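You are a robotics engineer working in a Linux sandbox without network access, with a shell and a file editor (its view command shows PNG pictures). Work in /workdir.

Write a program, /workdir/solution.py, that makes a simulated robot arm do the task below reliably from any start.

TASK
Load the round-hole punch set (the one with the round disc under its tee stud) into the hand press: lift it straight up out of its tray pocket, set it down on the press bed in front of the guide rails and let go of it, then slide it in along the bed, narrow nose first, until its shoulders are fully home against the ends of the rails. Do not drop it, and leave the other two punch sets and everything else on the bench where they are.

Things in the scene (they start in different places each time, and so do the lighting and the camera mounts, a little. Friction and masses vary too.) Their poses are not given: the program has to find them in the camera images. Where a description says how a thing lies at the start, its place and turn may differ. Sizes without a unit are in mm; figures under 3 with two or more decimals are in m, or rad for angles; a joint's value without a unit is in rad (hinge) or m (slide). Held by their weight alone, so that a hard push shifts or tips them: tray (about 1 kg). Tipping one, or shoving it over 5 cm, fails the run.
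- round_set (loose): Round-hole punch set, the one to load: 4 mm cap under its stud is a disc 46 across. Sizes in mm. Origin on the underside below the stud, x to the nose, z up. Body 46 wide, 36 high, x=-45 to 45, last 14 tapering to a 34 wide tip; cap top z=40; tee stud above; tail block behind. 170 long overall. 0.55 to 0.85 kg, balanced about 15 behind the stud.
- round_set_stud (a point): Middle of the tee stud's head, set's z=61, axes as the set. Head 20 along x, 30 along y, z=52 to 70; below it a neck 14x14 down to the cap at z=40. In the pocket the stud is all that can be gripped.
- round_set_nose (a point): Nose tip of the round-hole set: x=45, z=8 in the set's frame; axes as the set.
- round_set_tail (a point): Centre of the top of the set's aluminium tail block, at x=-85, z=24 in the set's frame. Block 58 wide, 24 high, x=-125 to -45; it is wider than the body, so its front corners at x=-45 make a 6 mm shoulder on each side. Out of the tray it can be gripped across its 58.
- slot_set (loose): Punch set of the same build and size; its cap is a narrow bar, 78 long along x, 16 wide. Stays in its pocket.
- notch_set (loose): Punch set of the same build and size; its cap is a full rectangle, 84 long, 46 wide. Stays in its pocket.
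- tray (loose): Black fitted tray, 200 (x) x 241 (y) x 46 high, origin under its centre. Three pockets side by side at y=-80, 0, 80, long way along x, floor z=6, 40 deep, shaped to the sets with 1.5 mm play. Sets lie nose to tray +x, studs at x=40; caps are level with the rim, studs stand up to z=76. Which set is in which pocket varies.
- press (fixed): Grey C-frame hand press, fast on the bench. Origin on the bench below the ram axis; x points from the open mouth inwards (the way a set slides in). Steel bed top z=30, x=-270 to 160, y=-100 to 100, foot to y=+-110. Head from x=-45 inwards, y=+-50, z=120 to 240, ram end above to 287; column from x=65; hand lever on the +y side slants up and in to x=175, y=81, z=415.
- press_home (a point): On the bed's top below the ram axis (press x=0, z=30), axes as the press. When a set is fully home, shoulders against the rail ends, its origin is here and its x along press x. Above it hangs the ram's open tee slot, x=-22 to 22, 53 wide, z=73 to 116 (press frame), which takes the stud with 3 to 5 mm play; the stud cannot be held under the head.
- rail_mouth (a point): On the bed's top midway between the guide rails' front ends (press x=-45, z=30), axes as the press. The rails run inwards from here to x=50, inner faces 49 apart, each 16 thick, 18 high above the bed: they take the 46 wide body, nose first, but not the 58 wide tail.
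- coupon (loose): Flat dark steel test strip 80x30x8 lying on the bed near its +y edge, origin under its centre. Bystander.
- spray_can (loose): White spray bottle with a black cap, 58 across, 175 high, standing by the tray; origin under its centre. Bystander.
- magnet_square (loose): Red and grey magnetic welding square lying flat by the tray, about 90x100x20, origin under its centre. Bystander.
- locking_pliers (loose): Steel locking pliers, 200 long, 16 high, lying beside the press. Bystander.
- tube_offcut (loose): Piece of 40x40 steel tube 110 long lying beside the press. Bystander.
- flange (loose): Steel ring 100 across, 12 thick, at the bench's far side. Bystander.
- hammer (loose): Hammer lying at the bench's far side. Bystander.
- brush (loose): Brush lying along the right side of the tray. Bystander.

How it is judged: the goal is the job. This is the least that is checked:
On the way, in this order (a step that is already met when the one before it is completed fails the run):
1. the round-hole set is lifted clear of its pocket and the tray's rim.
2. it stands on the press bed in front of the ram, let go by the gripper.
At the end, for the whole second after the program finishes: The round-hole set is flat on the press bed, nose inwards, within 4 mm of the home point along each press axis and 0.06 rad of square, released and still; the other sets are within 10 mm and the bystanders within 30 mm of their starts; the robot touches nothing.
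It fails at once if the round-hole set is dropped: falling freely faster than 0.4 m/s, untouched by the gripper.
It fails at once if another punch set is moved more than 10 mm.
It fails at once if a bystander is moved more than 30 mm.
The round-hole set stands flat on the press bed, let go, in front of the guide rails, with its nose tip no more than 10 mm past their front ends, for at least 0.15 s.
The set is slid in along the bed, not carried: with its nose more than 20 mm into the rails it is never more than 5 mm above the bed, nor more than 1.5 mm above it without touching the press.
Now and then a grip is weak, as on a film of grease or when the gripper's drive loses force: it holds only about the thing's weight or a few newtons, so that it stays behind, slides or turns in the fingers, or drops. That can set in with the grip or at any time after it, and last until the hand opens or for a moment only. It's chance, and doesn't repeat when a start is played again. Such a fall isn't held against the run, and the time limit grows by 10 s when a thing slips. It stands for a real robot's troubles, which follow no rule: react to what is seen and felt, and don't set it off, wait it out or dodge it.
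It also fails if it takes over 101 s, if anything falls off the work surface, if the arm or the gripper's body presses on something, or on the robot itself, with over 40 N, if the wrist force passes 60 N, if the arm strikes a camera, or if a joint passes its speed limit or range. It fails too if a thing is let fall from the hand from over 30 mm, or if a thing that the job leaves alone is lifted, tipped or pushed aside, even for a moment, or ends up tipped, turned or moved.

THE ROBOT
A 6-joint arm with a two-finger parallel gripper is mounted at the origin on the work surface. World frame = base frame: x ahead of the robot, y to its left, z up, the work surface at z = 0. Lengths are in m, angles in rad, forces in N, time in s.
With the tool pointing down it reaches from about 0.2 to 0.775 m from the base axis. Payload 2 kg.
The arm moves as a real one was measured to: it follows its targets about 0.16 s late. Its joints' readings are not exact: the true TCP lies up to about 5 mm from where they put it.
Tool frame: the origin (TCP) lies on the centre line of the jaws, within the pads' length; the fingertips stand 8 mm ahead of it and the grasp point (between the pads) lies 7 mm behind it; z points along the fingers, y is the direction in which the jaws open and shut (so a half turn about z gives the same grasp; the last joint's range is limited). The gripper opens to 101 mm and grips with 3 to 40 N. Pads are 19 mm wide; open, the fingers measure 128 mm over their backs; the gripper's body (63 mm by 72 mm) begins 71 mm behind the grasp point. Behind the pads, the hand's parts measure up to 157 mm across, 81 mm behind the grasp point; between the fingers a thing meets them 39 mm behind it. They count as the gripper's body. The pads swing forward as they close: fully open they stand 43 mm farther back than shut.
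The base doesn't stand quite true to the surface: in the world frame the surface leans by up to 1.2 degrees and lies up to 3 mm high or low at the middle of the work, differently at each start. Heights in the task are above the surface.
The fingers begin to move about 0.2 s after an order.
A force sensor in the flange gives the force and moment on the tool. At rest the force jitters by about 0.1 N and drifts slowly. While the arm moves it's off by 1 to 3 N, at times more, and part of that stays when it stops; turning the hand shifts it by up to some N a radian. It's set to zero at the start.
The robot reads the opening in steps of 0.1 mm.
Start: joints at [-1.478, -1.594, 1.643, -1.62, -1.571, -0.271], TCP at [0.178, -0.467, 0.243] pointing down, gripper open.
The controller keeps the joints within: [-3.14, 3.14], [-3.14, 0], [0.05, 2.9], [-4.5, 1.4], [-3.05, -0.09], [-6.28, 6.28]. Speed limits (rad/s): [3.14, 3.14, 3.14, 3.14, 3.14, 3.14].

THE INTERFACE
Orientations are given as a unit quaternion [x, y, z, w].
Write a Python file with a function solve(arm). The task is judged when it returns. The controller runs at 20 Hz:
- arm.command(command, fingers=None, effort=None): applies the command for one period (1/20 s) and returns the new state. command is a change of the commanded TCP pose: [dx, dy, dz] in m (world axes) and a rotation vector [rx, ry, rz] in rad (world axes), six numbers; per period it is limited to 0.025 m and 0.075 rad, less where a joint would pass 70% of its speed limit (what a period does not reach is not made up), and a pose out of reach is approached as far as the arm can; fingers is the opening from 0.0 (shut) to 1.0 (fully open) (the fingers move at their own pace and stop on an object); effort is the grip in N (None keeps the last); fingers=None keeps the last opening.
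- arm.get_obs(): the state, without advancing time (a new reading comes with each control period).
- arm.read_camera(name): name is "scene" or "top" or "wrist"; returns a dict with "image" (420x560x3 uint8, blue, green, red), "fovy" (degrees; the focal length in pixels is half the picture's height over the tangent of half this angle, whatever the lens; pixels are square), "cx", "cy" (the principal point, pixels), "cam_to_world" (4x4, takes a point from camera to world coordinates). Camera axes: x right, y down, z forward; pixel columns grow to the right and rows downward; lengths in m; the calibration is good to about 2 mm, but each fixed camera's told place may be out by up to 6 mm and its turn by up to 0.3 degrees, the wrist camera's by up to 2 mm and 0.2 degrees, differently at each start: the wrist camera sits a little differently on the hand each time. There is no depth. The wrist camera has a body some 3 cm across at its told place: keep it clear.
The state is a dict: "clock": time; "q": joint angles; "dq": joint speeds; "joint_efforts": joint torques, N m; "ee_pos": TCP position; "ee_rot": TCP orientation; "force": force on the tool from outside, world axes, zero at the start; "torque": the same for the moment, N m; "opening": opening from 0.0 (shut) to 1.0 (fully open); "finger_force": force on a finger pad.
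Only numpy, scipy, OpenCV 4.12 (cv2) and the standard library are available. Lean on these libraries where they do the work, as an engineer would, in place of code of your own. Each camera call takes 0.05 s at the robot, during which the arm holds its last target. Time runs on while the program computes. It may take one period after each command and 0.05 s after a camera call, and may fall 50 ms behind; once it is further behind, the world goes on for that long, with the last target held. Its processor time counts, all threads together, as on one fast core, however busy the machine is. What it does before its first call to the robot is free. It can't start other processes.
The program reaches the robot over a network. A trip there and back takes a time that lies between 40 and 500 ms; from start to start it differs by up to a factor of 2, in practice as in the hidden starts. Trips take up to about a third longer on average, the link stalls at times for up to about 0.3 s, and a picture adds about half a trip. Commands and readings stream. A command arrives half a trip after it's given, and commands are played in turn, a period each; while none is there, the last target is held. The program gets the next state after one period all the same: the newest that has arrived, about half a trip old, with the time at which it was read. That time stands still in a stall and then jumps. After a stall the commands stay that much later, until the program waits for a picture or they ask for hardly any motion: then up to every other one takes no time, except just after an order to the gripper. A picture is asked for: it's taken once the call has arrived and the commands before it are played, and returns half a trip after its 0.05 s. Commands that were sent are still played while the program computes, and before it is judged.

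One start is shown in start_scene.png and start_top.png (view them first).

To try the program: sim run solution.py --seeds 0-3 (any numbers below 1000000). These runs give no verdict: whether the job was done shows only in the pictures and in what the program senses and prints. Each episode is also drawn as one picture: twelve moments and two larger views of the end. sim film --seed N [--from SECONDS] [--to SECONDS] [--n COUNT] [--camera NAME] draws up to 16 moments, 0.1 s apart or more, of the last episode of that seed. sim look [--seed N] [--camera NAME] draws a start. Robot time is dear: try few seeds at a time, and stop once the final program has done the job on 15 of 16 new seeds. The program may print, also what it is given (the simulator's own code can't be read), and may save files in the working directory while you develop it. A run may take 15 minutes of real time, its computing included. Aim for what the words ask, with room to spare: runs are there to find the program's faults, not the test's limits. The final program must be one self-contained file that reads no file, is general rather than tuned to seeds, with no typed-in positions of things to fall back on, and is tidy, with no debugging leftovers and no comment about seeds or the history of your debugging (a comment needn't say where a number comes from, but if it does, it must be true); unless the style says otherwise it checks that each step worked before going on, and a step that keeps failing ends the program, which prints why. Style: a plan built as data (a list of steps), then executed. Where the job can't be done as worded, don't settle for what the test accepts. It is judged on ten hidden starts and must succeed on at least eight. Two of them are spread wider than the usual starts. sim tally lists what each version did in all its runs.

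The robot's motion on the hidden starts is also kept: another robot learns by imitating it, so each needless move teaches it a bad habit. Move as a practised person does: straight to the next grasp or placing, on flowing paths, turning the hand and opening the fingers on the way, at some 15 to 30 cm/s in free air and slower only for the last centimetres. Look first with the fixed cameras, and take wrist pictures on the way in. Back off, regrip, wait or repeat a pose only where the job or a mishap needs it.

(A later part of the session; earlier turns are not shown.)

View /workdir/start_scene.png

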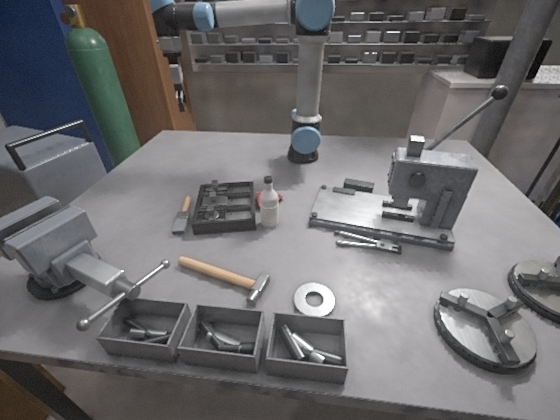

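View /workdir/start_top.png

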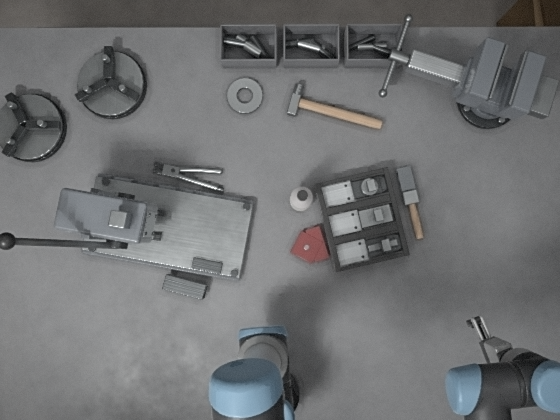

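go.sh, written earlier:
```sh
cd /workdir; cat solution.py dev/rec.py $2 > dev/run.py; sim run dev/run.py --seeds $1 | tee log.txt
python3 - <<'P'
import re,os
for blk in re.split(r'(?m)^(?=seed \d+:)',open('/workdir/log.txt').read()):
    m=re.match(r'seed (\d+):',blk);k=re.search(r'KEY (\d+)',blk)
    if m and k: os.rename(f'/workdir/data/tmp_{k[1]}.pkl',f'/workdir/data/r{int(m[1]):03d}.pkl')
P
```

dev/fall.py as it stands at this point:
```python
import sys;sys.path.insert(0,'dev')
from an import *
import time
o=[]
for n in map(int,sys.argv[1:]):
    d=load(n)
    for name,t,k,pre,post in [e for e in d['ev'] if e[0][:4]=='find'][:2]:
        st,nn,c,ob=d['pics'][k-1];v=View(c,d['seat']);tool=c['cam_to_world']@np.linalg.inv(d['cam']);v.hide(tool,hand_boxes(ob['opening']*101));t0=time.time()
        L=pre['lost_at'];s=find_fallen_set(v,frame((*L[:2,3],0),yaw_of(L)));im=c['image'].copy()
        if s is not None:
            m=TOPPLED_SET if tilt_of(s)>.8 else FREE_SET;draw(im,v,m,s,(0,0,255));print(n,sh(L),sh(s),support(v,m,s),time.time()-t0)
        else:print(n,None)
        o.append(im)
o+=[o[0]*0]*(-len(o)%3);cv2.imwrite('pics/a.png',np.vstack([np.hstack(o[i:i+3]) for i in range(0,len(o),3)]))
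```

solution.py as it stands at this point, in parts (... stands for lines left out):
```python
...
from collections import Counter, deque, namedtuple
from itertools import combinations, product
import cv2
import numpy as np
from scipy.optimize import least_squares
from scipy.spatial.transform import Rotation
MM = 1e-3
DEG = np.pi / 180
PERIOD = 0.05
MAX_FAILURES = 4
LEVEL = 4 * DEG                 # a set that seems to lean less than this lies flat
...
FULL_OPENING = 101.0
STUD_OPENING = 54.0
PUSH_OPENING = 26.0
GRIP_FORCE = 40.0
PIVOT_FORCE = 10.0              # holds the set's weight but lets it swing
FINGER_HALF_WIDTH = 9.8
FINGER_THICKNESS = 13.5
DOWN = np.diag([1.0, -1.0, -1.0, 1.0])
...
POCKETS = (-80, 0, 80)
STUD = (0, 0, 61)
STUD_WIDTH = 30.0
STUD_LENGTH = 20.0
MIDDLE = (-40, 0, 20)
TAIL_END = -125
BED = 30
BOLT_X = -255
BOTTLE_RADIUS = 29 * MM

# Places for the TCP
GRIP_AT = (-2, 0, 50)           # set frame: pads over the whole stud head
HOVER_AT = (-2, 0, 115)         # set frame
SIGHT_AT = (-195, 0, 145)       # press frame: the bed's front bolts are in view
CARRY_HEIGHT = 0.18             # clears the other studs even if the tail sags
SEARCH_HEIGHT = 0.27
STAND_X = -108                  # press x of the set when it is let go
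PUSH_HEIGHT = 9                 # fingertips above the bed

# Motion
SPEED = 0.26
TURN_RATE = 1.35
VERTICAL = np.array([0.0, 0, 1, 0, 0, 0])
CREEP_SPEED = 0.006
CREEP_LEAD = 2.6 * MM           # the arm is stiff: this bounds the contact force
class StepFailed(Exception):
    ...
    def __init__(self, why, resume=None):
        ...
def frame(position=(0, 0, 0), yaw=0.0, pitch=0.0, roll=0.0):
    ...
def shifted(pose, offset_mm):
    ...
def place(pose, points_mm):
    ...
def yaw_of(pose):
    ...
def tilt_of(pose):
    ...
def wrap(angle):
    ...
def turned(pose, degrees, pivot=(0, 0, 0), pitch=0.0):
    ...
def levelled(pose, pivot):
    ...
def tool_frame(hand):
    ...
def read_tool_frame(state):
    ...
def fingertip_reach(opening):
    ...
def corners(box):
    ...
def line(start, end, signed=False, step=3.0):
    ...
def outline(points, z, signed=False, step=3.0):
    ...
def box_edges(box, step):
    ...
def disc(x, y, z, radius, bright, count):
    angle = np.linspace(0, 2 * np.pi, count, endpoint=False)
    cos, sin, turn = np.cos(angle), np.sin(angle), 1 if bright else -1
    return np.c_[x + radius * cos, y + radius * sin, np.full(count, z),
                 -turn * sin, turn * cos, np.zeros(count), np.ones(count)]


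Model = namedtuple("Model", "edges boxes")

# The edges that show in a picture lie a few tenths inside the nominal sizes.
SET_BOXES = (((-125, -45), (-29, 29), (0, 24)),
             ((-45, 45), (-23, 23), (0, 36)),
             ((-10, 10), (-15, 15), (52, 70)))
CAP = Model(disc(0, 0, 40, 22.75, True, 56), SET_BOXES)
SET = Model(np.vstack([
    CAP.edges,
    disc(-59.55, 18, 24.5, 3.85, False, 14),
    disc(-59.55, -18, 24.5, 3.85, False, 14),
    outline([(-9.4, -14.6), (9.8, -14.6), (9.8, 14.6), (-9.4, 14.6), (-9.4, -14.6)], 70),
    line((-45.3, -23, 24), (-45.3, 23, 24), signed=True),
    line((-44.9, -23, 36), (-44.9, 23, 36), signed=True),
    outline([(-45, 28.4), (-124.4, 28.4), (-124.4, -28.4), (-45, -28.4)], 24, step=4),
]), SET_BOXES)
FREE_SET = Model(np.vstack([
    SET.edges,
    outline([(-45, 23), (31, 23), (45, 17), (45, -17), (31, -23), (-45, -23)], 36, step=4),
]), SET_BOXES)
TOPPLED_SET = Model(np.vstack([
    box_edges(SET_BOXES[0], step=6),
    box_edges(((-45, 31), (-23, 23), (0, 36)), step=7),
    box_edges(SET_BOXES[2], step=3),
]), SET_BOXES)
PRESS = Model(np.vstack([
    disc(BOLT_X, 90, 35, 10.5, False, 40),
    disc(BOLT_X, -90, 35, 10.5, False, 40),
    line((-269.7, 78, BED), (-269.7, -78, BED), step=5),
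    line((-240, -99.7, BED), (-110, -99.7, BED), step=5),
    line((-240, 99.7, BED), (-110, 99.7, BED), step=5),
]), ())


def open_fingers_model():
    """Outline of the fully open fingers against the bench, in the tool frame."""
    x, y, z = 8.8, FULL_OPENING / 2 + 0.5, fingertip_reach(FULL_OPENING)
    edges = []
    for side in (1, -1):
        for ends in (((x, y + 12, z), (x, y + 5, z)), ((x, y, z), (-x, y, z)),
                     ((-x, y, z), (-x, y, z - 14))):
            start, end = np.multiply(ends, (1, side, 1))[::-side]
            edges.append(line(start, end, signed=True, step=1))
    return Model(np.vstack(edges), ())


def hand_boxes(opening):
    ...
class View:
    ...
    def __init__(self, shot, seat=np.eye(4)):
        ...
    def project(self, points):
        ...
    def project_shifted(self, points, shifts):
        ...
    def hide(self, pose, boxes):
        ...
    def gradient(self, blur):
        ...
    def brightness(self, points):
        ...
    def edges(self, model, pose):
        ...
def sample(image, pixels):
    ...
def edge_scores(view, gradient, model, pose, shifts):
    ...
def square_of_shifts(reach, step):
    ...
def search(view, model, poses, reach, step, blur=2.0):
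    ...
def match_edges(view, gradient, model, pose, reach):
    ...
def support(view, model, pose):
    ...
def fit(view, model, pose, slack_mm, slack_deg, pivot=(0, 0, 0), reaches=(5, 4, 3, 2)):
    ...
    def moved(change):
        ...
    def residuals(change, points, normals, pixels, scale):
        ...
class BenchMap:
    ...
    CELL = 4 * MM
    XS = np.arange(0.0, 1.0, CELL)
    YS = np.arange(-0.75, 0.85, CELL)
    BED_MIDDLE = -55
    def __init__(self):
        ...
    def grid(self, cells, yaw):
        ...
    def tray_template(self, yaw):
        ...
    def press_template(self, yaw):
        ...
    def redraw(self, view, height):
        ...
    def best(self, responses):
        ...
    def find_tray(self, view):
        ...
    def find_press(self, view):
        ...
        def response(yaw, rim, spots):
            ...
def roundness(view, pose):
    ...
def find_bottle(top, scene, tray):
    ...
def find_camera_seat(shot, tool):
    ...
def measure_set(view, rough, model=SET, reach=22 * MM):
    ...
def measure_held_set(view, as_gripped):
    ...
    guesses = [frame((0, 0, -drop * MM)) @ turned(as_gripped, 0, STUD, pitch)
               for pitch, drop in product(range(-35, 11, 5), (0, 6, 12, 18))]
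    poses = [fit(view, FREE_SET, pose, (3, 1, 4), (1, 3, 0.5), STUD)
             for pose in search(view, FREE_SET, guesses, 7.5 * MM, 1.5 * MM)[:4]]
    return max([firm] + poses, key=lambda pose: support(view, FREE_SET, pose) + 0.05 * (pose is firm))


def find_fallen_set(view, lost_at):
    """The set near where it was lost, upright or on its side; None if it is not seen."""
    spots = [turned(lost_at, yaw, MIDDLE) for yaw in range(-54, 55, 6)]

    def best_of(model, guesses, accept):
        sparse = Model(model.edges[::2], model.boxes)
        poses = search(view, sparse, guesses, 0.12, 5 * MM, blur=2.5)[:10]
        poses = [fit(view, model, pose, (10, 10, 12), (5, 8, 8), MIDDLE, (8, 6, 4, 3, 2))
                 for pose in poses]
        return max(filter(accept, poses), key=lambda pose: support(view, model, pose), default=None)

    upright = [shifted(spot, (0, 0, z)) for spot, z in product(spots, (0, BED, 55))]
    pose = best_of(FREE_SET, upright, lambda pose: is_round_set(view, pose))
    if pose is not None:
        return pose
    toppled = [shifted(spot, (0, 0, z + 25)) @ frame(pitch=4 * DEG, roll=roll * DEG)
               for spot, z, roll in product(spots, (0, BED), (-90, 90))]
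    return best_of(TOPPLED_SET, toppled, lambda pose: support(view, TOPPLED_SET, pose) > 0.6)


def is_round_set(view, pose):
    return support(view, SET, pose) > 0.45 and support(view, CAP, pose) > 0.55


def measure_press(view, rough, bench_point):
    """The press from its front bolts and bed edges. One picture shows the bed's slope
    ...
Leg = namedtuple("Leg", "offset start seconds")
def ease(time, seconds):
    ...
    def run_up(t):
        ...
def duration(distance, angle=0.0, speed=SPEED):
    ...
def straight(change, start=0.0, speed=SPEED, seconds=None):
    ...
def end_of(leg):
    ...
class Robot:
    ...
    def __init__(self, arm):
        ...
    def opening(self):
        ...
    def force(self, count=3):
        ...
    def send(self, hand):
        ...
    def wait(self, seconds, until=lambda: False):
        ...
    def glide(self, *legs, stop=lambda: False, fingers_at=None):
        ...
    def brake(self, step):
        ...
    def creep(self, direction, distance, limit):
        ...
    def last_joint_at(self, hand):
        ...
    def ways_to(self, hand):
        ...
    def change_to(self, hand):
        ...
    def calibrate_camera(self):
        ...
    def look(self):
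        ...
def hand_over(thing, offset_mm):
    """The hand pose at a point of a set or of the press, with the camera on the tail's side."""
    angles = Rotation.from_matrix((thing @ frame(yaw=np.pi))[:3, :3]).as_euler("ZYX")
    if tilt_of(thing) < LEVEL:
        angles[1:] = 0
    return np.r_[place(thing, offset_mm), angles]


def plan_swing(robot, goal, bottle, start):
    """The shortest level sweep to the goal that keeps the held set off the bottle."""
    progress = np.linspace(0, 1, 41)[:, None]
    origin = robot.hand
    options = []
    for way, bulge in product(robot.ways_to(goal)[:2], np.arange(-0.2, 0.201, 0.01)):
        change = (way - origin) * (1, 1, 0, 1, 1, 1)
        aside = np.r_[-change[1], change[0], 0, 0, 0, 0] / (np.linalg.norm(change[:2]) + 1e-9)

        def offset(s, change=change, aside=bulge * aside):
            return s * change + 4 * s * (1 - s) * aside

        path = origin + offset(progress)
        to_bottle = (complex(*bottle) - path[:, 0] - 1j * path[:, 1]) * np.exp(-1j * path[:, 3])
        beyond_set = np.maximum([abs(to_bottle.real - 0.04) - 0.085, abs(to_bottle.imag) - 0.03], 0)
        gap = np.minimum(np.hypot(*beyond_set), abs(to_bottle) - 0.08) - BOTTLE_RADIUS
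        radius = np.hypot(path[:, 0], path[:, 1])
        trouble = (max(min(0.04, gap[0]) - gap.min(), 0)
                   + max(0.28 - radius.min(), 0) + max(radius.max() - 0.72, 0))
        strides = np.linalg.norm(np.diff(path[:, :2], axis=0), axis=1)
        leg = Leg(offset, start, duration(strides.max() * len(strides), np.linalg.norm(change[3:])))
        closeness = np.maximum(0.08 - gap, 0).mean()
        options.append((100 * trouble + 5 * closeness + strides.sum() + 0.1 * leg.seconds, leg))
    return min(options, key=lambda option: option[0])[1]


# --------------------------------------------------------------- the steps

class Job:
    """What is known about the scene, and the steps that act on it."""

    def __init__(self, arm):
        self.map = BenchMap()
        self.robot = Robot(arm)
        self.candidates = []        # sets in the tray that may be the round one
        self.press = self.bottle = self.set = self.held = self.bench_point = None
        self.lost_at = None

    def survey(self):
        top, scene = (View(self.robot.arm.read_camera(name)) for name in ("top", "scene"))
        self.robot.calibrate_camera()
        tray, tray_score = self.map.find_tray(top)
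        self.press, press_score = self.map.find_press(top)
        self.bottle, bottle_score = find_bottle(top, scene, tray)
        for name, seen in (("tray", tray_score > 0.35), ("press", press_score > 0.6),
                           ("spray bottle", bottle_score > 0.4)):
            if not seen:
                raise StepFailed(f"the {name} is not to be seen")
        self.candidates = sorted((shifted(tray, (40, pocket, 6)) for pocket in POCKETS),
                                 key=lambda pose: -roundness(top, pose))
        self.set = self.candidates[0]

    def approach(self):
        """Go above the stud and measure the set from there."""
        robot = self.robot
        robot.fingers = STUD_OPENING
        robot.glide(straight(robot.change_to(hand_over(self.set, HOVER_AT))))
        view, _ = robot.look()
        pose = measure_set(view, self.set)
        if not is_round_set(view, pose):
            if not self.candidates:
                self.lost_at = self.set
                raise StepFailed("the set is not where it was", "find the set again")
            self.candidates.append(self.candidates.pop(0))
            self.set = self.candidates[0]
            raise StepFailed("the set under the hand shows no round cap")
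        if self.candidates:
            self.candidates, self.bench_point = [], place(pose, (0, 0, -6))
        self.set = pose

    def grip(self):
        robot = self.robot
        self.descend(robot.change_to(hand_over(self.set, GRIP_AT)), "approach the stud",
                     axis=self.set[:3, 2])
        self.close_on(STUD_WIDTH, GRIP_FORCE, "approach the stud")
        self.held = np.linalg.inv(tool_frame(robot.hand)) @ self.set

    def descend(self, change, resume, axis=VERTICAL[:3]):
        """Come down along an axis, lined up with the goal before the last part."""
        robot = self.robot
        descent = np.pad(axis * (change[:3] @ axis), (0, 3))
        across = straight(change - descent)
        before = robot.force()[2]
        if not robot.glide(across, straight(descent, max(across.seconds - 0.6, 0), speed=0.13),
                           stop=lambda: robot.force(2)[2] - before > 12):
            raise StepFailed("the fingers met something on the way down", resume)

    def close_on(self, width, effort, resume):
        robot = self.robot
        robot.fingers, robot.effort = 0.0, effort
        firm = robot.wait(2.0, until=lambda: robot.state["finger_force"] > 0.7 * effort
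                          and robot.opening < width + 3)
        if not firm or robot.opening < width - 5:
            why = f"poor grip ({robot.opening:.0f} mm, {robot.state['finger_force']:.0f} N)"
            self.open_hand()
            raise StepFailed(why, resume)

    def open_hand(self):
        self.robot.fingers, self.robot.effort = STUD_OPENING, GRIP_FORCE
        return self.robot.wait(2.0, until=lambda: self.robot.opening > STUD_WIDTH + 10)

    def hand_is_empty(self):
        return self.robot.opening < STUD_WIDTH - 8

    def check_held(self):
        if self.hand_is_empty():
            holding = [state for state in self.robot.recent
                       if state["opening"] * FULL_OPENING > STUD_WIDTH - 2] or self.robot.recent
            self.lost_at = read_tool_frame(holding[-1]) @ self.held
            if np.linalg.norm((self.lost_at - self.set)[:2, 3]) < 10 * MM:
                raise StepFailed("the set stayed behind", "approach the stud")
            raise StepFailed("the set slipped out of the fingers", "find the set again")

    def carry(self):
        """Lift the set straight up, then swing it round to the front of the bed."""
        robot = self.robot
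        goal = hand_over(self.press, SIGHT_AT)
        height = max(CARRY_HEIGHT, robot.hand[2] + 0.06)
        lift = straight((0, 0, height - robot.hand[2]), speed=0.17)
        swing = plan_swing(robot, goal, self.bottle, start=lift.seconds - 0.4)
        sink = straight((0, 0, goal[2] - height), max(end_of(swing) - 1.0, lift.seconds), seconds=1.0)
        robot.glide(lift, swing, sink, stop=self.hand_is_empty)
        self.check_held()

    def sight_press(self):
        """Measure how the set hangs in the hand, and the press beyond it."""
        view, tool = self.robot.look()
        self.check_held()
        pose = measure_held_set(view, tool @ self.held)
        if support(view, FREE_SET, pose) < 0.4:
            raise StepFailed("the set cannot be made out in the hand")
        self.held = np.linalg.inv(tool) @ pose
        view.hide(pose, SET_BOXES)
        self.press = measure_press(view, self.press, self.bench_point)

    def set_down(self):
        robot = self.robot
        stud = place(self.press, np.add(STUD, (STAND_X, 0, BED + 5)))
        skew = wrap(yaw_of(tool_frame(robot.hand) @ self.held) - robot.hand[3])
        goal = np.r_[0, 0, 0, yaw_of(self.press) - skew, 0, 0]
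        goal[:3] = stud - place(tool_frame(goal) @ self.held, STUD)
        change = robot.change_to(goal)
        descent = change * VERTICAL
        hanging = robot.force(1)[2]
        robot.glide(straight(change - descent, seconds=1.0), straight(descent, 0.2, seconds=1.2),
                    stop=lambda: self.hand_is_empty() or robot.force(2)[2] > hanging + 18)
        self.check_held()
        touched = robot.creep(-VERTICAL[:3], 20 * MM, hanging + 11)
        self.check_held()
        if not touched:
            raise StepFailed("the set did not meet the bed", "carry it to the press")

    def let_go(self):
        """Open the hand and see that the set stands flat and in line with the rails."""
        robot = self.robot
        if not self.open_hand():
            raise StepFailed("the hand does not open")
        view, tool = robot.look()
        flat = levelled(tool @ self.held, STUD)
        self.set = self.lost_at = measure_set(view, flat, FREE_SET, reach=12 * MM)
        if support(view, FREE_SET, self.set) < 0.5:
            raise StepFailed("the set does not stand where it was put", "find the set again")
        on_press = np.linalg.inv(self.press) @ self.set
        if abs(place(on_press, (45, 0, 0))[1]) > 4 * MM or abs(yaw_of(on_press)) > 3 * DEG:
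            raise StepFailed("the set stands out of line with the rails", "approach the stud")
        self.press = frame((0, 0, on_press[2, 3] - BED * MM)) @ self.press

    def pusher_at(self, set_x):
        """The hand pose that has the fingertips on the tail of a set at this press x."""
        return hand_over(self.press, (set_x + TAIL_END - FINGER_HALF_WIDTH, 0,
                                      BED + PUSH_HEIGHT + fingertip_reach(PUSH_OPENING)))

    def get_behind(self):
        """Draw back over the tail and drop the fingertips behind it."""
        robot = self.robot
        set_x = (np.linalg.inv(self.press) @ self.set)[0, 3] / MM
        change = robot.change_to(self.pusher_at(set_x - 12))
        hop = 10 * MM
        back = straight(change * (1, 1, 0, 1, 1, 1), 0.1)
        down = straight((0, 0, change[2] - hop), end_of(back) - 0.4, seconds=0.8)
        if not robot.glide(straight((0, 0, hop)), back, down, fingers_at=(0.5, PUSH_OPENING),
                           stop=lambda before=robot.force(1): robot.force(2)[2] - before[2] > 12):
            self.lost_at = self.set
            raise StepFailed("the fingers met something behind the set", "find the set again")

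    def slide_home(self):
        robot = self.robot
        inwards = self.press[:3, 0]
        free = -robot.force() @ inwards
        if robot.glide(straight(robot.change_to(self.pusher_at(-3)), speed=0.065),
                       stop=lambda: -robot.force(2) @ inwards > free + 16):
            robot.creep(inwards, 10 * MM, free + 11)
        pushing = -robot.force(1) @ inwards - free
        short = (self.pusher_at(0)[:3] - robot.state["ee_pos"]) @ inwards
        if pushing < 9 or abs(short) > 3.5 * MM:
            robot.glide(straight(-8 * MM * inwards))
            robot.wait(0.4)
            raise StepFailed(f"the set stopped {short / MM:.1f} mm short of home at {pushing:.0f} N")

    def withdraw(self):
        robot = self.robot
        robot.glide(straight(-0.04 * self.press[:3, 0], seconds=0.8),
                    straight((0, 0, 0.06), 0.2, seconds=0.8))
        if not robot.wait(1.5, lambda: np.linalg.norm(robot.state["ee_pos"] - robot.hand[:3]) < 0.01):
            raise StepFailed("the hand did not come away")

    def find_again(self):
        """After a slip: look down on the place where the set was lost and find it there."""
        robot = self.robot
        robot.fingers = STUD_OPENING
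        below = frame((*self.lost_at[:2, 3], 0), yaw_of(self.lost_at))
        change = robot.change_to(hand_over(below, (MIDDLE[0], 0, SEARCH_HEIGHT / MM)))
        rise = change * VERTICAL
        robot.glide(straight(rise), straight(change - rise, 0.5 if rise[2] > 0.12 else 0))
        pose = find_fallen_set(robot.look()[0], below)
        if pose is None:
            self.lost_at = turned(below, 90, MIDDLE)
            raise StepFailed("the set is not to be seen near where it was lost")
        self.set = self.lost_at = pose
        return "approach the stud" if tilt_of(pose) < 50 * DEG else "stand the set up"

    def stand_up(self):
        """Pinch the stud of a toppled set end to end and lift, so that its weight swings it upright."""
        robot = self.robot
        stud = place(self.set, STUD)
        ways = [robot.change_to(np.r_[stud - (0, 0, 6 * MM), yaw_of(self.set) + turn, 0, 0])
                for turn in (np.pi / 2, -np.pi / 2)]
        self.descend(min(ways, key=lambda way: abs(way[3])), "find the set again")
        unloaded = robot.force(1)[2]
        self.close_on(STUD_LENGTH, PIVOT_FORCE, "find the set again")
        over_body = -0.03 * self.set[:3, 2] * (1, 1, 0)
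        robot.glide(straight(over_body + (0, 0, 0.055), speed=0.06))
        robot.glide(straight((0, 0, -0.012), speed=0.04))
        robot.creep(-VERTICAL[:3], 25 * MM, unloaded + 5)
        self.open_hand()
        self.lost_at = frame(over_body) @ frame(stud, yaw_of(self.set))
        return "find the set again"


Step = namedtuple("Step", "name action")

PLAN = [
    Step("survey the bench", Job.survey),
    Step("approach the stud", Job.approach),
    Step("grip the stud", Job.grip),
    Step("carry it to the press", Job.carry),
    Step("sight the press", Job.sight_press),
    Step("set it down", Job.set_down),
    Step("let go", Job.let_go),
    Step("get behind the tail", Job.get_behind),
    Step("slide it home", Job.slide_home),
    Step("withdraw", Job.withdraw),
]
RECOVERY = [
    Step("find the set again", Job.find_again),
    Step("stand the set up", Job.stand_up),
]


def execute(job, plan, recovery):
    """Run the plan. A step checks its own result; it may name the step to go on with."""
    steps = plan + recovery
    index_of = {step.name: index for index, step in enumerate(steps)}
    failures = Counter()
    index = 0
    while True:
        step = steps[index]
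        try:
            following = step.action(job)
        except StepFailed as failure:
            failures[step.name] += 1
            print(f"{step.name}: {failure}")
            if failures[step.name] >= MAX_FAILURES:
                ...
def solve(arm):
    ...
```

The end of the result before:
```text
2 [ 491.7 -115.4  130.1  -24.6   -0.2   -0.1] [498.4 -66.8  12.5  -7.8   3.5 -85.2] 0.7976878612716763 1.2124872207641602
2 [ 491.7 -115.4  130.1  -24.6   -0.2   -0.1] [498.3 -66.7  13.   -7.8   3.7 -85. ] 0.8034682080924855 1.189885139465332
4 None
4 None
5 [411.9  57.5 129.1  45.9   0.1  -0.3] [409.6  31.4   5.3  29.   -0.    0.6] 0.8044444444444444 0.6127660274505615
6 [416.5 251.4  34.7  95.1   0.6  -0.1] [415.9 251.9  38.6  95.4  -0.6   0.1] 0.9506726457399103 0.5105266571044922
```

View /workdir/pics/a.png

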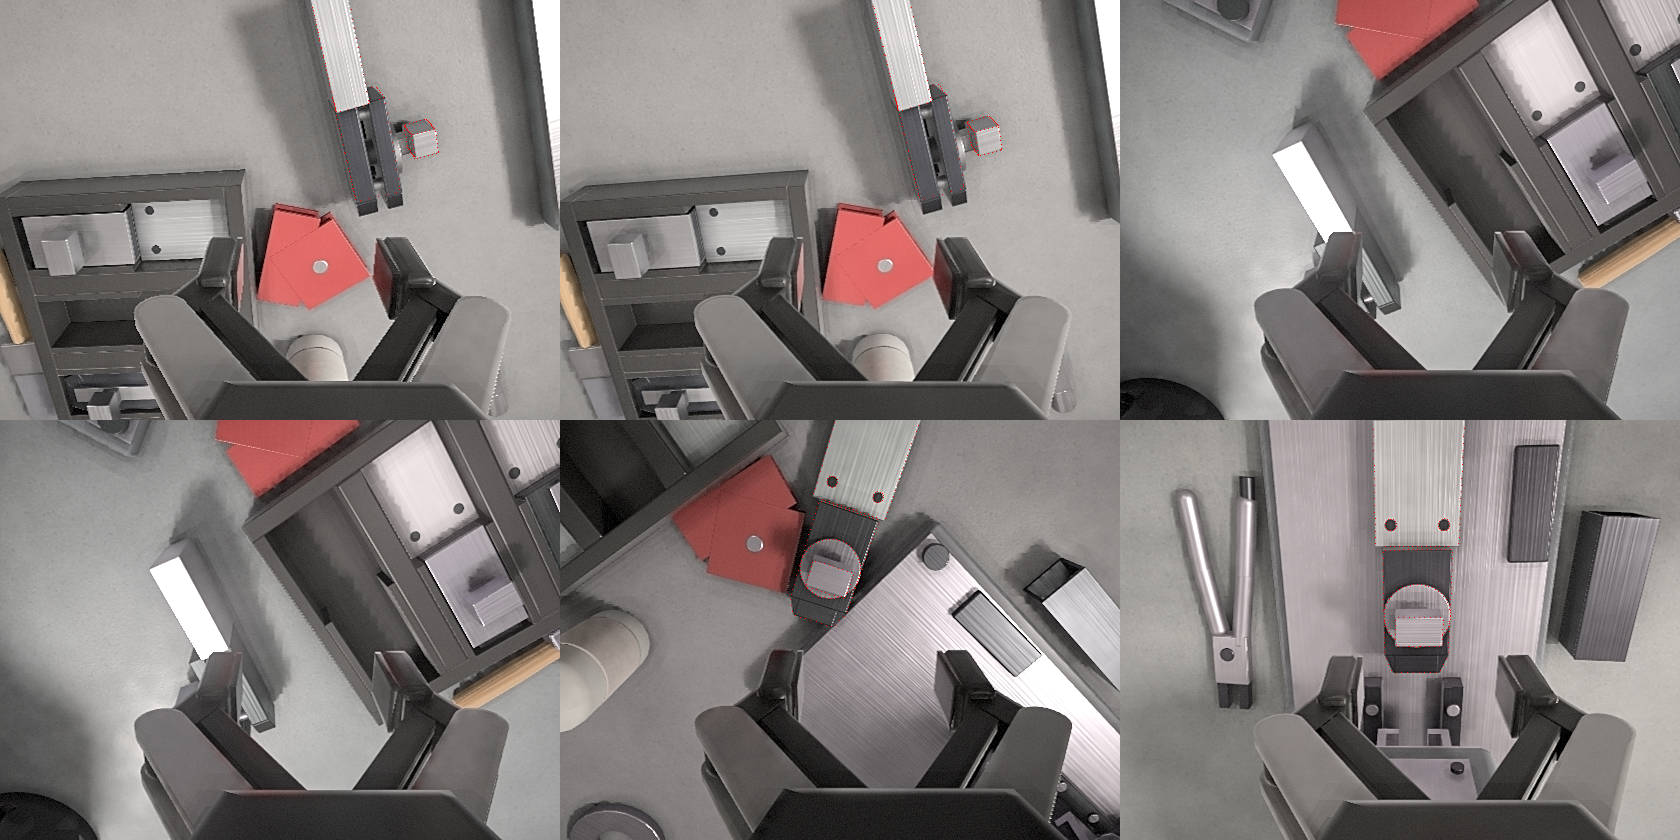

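```bash
cd /workdir; python3 - <<'E'
s=open('solution.py').read()
def rep(a,b):
    global s
    assert s.count(a)==1,(a,s.count(a));s=s.replace(a,b)
rep("def best_of(model, guesses, accept):","def best_of(model, guesses, slack_mm, slack_deg, accept):")
rep('''        poses = [fit(view, model, pose, (10, 10, 12), (5, 8, 8), MIDDLE, (8, 6, 4, 3, 2))
                 for pose in poses]''','''        poses = [fit(view, model, pose, slack_mm, slack_deg, MIDDLE, (8, 6, 4, 3, 2)) for pose in poses]''')
rep("best_of(FREE_SET, upright, lambda","best_of(FREE_SET, upright, (10, 10, 12), (5, 8, 8), lambda")
rep("best_of(TOPPLED_SET, toppled, lambda","best_of(TOPPLED_SET, toppled, (10, 1.5, 10), (1.5, 5, 0.5),\n                   lambda")
open('solution.py','w').write(s)
E
python3 dev/fall.py 2; bash dev/go.sh 2,4,7 dev/drop.py;  python3 dev/an.py 2 4 7| grep -v F0; python3 dev/fall.py 2 4 7
```

View /workdir/pics/a.png

```text
2 [ 491.7 -115.4  130.1  -24.6   -0.2   -0.1] [497.3 -67.5  17.1  -7.9   3.8 -86. ] 0.7687861271676301 1.1386277675628662
2 [ 491.7 -115.4  130.1  -24.6   -0.2   -0.1] [497.7 -67.4  17.4  -7.6   3.4 -86.3] 0.6878612716763006 1.1223156452178955
seed 2: ran (42.95 s, 1.88 s of it while the program computed)
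  peaks (forces smoothed over 0.04 s; joint_speed as a share of its limit): {'wrist_N': 19.86, 'joint_speed': 0.5}
  printed:
    carry it to the press: the set slipped out of the fingers
    The round-hole set is home.
    KEY 983318 survey@0.0 approach@4.3 grip@6.0 carry@9.0 find@10.6 stand@19.7 find@22.4 approach@24.6 grip@26.3 carry@29.1 sight@29.6 set@32.8 let@33.8 get@35.4 slide@39.5 withdraw@40.7
seed 4: ran (26.14 s, 4.58 s of it while the program computed)
  peaks (forces smoothed over 0.04 s; joint_speed as a share of its limit): {'wrist_N': 8.03, 'joint_speed': 0.56}
  printed:
    carry it to the press: the set slipped out of the fingers
    find the set again: the set is not to be seen near where it was lost
    find the set again: the set is not to be seen near where it was lost
    find the set again: the set is not to be seen near where it was lost
    find the set again: the set is not to be seen near where it was lost
    Giving up: 'find the set again' failed 4 times.
    KEY 443450 survey@0.0 approach@4.8 grip@6.4 carry@8.7 find@10.4 find@13.7 find@17.1 find@22.8
seed 7: stopped at 20.61 s: the force at the wrist passed 60 N (20.61 s, 3.59 s of it while the program computed)
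  peaks (forces smoothed over 0.04 s; joint_speed as a share of its limit): {'wrist_N': 65.13, 'joint_speed': 0.43}
  printed:
    carry it to the press: the set slipped out of the fingers
    find the set again: the set is not to be seen near where it was lost
    find the set again: the set is not to be seen near where it was lost
    KEY 361447 survey@0.0 approach@4.4 grip@6.0 carry@8.5 find@9.8 find@13.2 find@16.5 stand@20.5
seed 2 drawn, picture: /workdir/pics/film_44_2.png
seed 4 drawn, picture: /workdir/pics/film_44_4.png
seed 7 drawn, picture: /workdir/pics/film_44_7.png
3 run
seed 2
  approach [-3.2 -1.5 -0.7  1.7 -0.2 -0. ] sup 0.89 1.00
  find the [-225.6 -130.1   17.3  106.7    0.4  -87.8] sup 0.54 0.36
  find the [-0.8 21.  27.2 -1.  -0.6 88.8] sup 0.94 1.00
  approach [-0.7 -1.2 -0.1 -0.2  0.5 -0.4] sup 0.99 1.00
  sight: held [  2.    0.3 -51.2   0.    0.4   0.4] sup 0.90 0.72 rough err [-3.  -6.  -7.6  0.   0.7 -0.1]
  let go [-108.5   -0.    29.6    0.1    0.    -0.7] sup 0.90 0.80
   stop, set x by vision 0.5
seed 4
  approach [ 0.5  6.8  7.7  1.4 -0.4 -0.1] sup 0.96 1.00
  find the [ 0.  0. -0. -0.  0.  0.] sup 0.15 0.33
  find the [ 0.  0. -0. -0.  0.  0.] sup 0.07 0.16
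  find the [ 0.  0. -0. -0.  0.  0.] sup 0.18 0.13
  find the [ 0.  0. -0. -0.  0.  0.] sup 0.14 0.19
seed 7
  approach [-3.2  4.3  2.9  0.7 -0.1  0.1] sup 0.96 0.98
  find the [-0.  0.  0.  0.  0. -0.] sup 0.34 0.23
  find the [-0.  0.  0.  0.  0. -0.] sup 0.23 0.22
  find the [  7.8 -17.3  15.5  92.4   7.5  87.7] sup 0.42 0.29
2 [ 491.7 -115.4  130.1  -24.6   -0.2   -0. ] [497.  -66.7  21.8  -3.6   0.5 -88. ] 0.8177339901477833 1.430976152420044
2 [499.  -35.8  23.9  -3.6   0.    0. ] [497.8 -38.8   1.8  -3.   -0.5   0.8] 0.9385245901639344 0.6847240924835205
4 None
4 None
7 None
7 None
```

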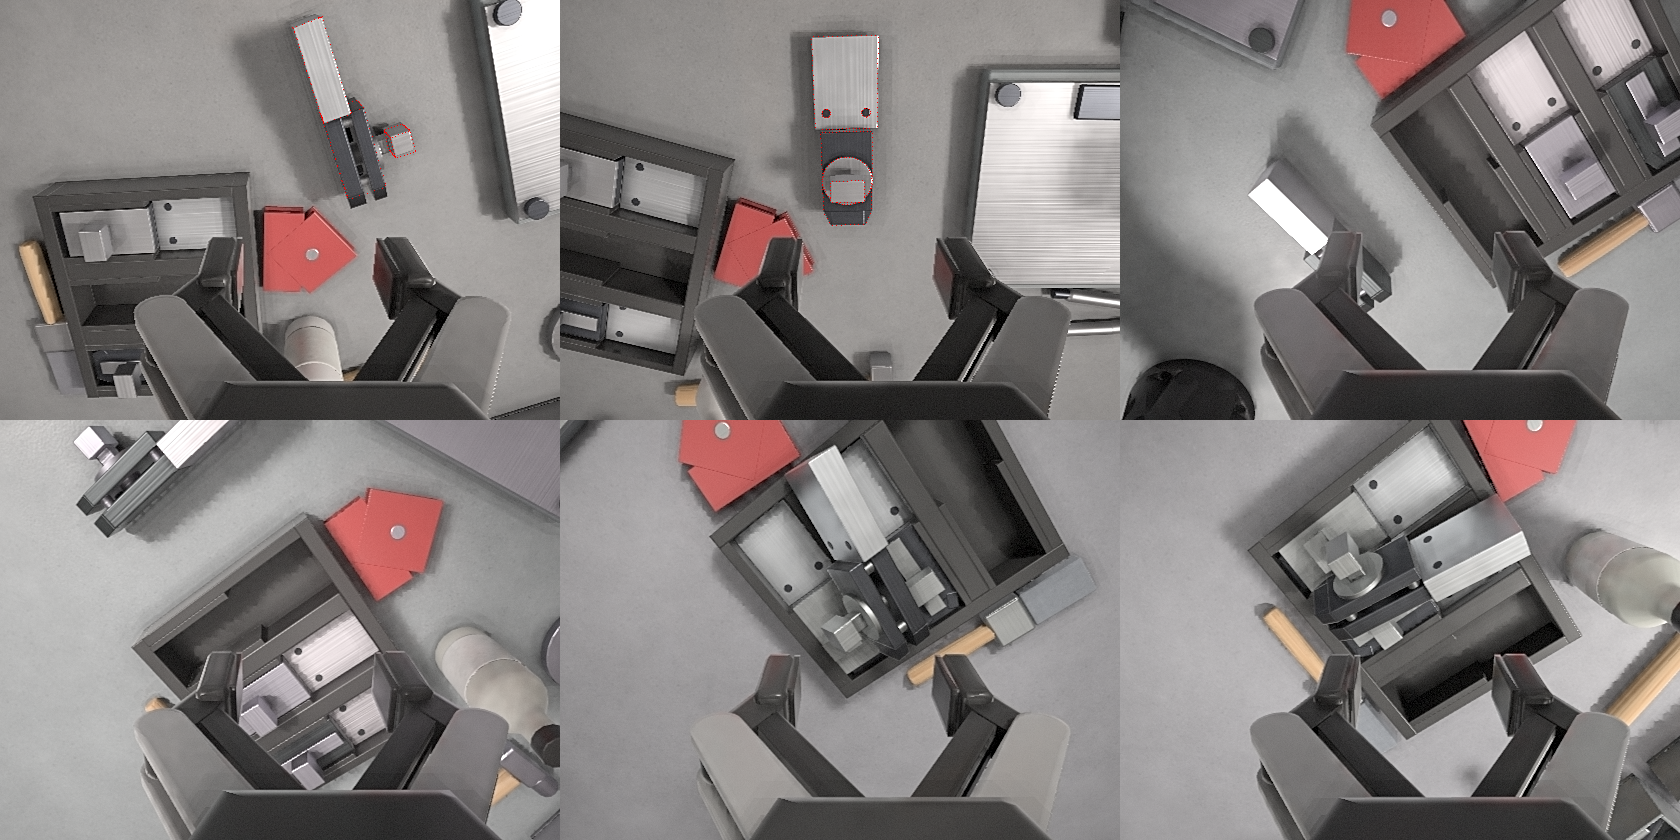

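```bash
cd /workdir; python3 - <<'E'
s=open('solution.py').read()
def rep(a,b):
    global s
    assert s.count(a)==1,(a,s.count(a));s=s.replace(a,b)
a=s.index('def find_fallen_set');b=s.index('def is_round_set')
s=s[:a]+'''def measure_fallen_set(view, lie, rough):
    """The set refined from a rough pose in the given lie, or None if it is not there."""
    pose = fit(view, lie.model, rough, lie.slack_mm, lie.slack_deg, MIDDLE, (8, 6, 4, 3, 2))
    if lie.model is TOPPLED_SET:
        seen = support(view, TOPPLED_SET, pose) > 0.68 and support(view, STUD_HEAD, pose) > 0.55
    else:
        seen = support(view, lie.model, pose) > 0.6 and is_round_set(view, pose)
    return pose if seen else None


def find_fallen_set(view, lost_at):
    """The set and its lie, searched for around the place where it was lost."""
    x, y, _ = place(lost_at, MIDDLE)
    for lie in LIES:
        guesses = [shifted(frame((x, y, z * MM), yaw_of(lost_at) + yaw * DEG, 0, roll * DEG),
                           np.negative(MIDDLE))
                   for yaw, z, roll in product(range(-66, 67, 6), lie.heights, lie.rolls)]
        sparse = Model(lie.model.edges[::2], lie.model.boxes)
        poses = [measure_fallen_set(view, lie, pose)
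                 for pose in search(view, sparse, guesses, 0.16, 5 * MM, blur=2.5)[:10]]
        poses = [pose for pose in poses if pose is not None]
        if poses:
            return max(poses, key=lambda pose: support(view, lie.model, pose)), lie
    return None, None


'''+s[b:]
rep('''TOPPLED_SET = Model(''','''STUD_HEAD = Model(box_edges(SET_BOXES[2], step=3), SET_BOXES)
TOPPLED_SET = Model(''')
rep("    box_edges(SET_BOXES[2], step=3),\n","    STUD_HEAD.edges,\n")
rep('''def open_fingers_model''','''# The ways a fallen set may lie: upright, on its side, or leaning on the tray's studs.
Lie = namedtuple("Lie", "model heights rolls slack_mm slack_deg")
LIES = (Lie(FREE_SET, (20, 20 + BED, 75), (0,), (10, 10, 12), (5, 8, 8)),
        Lie(TOPPLED_SET, (28, 28 + BED), (-90, 90), (10, 1.5, 10), (2.5, 5, 0.5)),
        Lie(FREE_SET, (80,), (-60, -40, -20, 20, 40, 60), (10, 10, 10), (8, 8, 10)))


def open_fingers_model''')
rep("]), ())\n\n\n# The ways","]), ())\n\n# The ways")
a=s.index('    def find_again');b=s.index('Step = namedtuple')
s=s[:a]+'''    def find_again(self):
        """After a slip: look down on the place where the set was lost, from a new side each try."""
        robot = self.robot
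        robot.fingers = FULL_OPENING
        x, y, _ = place(self.lost_at, MIDDLE)
        side = frame((x, y, SEARCH_HEIGHT), yaw_of(self.lost_at) + self.vain_looks * np.pi / 2)
        change = robot.change_to(hand_over(side, (-50, 0, 0)))
        rise = change * VERTICAL
        robot.glide(straight(rise), straight(change - rise, 0.5 if rise[2] > 0.12 else 0))
        pose, self.lie = find_fallen_set(robot.look()[0], self.lost_at)
        if pose is None:
            self.vain_looks += 1
            raise StepFailed("the set is not to be seen near where it was lost")
        self.set, self.lost_at, self.vain_looks = pose, pose, 0
        return "approach the stud" if abs(pose[2, 1]) < np.sin(25 * DEG) else "pinch the toppled set"

    def pinch(self):
        """Take the stud of a toppled set end to end, lightly, from straight above."""
        robot = self.robot

        def change_to_stud(height):
            spot = place(self.set, STUD) + (0, 0, height * MM)
            return min((robot.change_to(np.r_[spot, yaw_of(self.set) + turn, 0, 0])
                        for turn in (np.pi / 2, -np.pi / 2)), key=lambda way: abs(way[3]))

        robot.fingers = STUD_OPENING
        change = change_to_stud(110)
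        across = straight(change * (1 - VERTICAL))
        robot.glide(across, straight(change * VERTICAL, max(across.seconds - 0.8, 0)))
        view, _ = robot.look()
        rough = search(view, self.lie.model, [self.set], 12 * MM, 2 * MM)[0]
        pose = measure_fallen_set(view, self.lie, rough)
        if pose is None:
            raise StepFailed("from close by the set is not where it seemed", "find the set again")
        self.set = pose
        self.descend(change_to_stud(-6), "find the set again")
        self.close_on(STUD_LENGTH, PIVOT_FORCE, "find the set again")
        return "stand the set up"

    def stand_up(self):
        """Lift, so that the set's weight swings it upright, and stand it on the bed to regrip."""
        robot = self.robot
        robot.glide(straight(-0.03 * self.set[:3, 2] * (1, 1, 0) + (0, 0, 0.06), speed=0.06))
        robot.effort = GRIP_FORCE
        hanging = shifted(frame(robot.hand[:3], yaw_of(self.set)), np.subtract((0, 0, 6), STUD))
        self.held = np.linalg.inv(tool_frame(robot.hand)) @ hanging
        goal = self.hand_for(shifted(self.press, (REGRIP_X, 0, BED + 15)))
        self.swing_to(goal + 0.05 * VERTICAL)
        self.check_held()
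        robot.effort = PIVOT_FORCE
        weight = robot.force()[2]
        robot.glide(straight(-0.05 * VERTICAL, speed=0.06))
        touched = robot.creep(-VERTICAL[:3], 35 * MM, weight + 11)
        self.check_held()
        if not touched:
            raise StepFailed("the set did not meet the bed")
        self.open_hand()
        self.lost_at = shifted(self.press, (REGRIP_X, 0, BED))
        return "find the set again"


'''+s[b:]
rep('''    Step("stand the set up"''','''    Step("pinch the toppled set", Job.pinch),
    Step("stand the set up"''')
rep("SEARCH_HEIGHT = 0.27","SEARCH_HEIGHT = 0.28")
rep("PUSH_HEIGHT =","REGRIP_X = -165                 # the same with the jaws along the press, clear of its head\nPUSH_HEIGHT =")
rep("        self.lost_at = None\n","        self.lost_at = self.lie = None\n        self.grip_width = STUD_WIDTH\n        self.vain_looks = 0\n")
rep("        robot.fingers, robot.effort = 0.0, effort\n","        robot.fingers, robot.effort, self.grip_width = 0.0, effort, width\n")
rep("self.robot.opening < STUD_WIDTH - 8","self.robot.opening < self.grip_width - 8")
rep("> STUD_WIDTH - 2]","> self.grip_width - 2]")
rep("if np.linalg.norm((self.lost_at - self.set)[:2, 3]) < 10 * MM:","if np.linalg.norm((self.lost_at - self.set)[:2, 3]) < 10 * MM and tilt_of(self.set) < LEVEL:")
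a=s.index('    def carry(self)');b=s.index('    def sight_press')
s=s[:a]+'''    def hand_for(self, goal):
        """The upright hand pose that gives the held set's stud and heading those of a goal."""
        skew = wrap(yaw_of(tool_frame(self.robot.hand) @ self.held) - self.robot.hand[3])
        hand = np.r_[0, 0, 0, yaw_of(goal) - skew, 0, 0]
        hand[:3] = place(goal, STUD) - place(tool_frame(hand) @ self.held, STUD)
        return hand

    def swing_to(self, goal):
        """Lift the set straight up, then swing it round to a hand pose over the bed."""
        robot = self.robot
        height = max(CARRY_HEIGHT, robot.hand[2] + 0.06)
        lift = straight((0, 0, height - robot.hand[2]), speed=0.17)
        swing = plan_swing(robot, goal, self.held, self.bottle, start=lift.seconds - 0.4)
        sink = straight((0, 0, goal[2] - height), max(end_of(swing) - 1.0, lift.seconds), seconds=1.0)
        robot.glide(lift, swing, sink, stop=self.hand_is_empty)

    def carry(self):
        self.swing_to(hand_over(self.press, SIGHT_AT))
        self.check_held()

'''+s[b:]
a=s.index('        stud = place(self.press, np.add(STUD');b=s.index('        descent = change * VERTICAL')
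s=s[:a]+"        change = robot.change_to(self.hand_for(shifted(self.press, (STAND_X, 0, BED + 5))))\n"+s[b:]
rep("def plan_swing(robot, goal, bottle, start):","def plan_swing(robot, goal, held, bottle, start):")
rep("    origin = robot.hand\n    options = []","    origin = robot.hand\n    skew = yaw_of(tool_frame(origin) @ held) - origin[3]\n    options = []")
rep('''        to_bottle = (complex(*bottle) - path[:, 0] - 1j * path[:, 1]) * np.exp(-1j * path[:, 3])
        beyond_set = np.maximum([abs(to_bottle.real - 0.04)''','''        to_bottle = (complex(*bottle) - path[:, 0] - 1j * path[:, 1]) / np.exp(1j * (path[:, 3] + skew))
        beyond_set = np.maximum([abs(to_bottle.real + 0.04)''')
open('solution.py','w').write(s)
E
sed -i 's/s=find_fallen_set(v,frame((\*L\[:2,3\],0),yaw_of(L)))/s,lie=find_fallen_set(v,L)/; s/m=TOPPLED_SET if tilt_of(s)>.8 else FREE_SET/m=lie.model/' dev/fall.py
sed -i "s/for name,t,k,pre,post in \[e for e in d\['ev'\] if e\[0\]\[:4\]=='find'\]\[:2\]:/E=[e for e in d['ev'] if e[0][:4]=='find']\n    for name,t,k,pre,post in E[:4]:/; s/L=pre\['lost_at'\]/L=E[0][3]['lost_at']/" dev/fall.py; python3 dev/fall.py 2 4 7
```

View /workdir/pics/a.png

```text
2 [ 491.7 -115.4  130.1  -24.6   -0.2   -0. ] [497.  -66.7  22.   -3.6   0.4 -88. ] 0.7684729064039408 2.7500250339508057
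2 [ 491.7 -115.4  130.1  -24.6   -0.2   -0. ] [497.8 -38.8   1.7  -3.   -0.5   0.8] 0.9344262295081968 1.340486764907837
4 None
4 None
4 None
4 [ 402.   -62.6  130.1 -146.    -0.4   -0.1] [ 304.   -66.4   28.2 -107.2    2.9   90. ] 0.8109756097560976 2.784358263015747
7 [ 492.  -201.1  130.4 -138.2   -0.1    0.1] [ 526.3 -215.3   71.3 -109.5    2.    65.1] 0.7661290322580645 4.410320520401001
7 [ 492.  -201.1  130.4 -138.2   -0.1    0.1] [ 526.4 -216.    68.8 -109.4    3.8   65.8] 0.8448275862068966 4.2917139530181885
7 [ 492.  -201.1  130.4 -138.2   -0.1    0.1] [ 526.4 -216.4   69.2 -109.6    3.1   65.5] 0.8772727272727273 5.060688257217407
```

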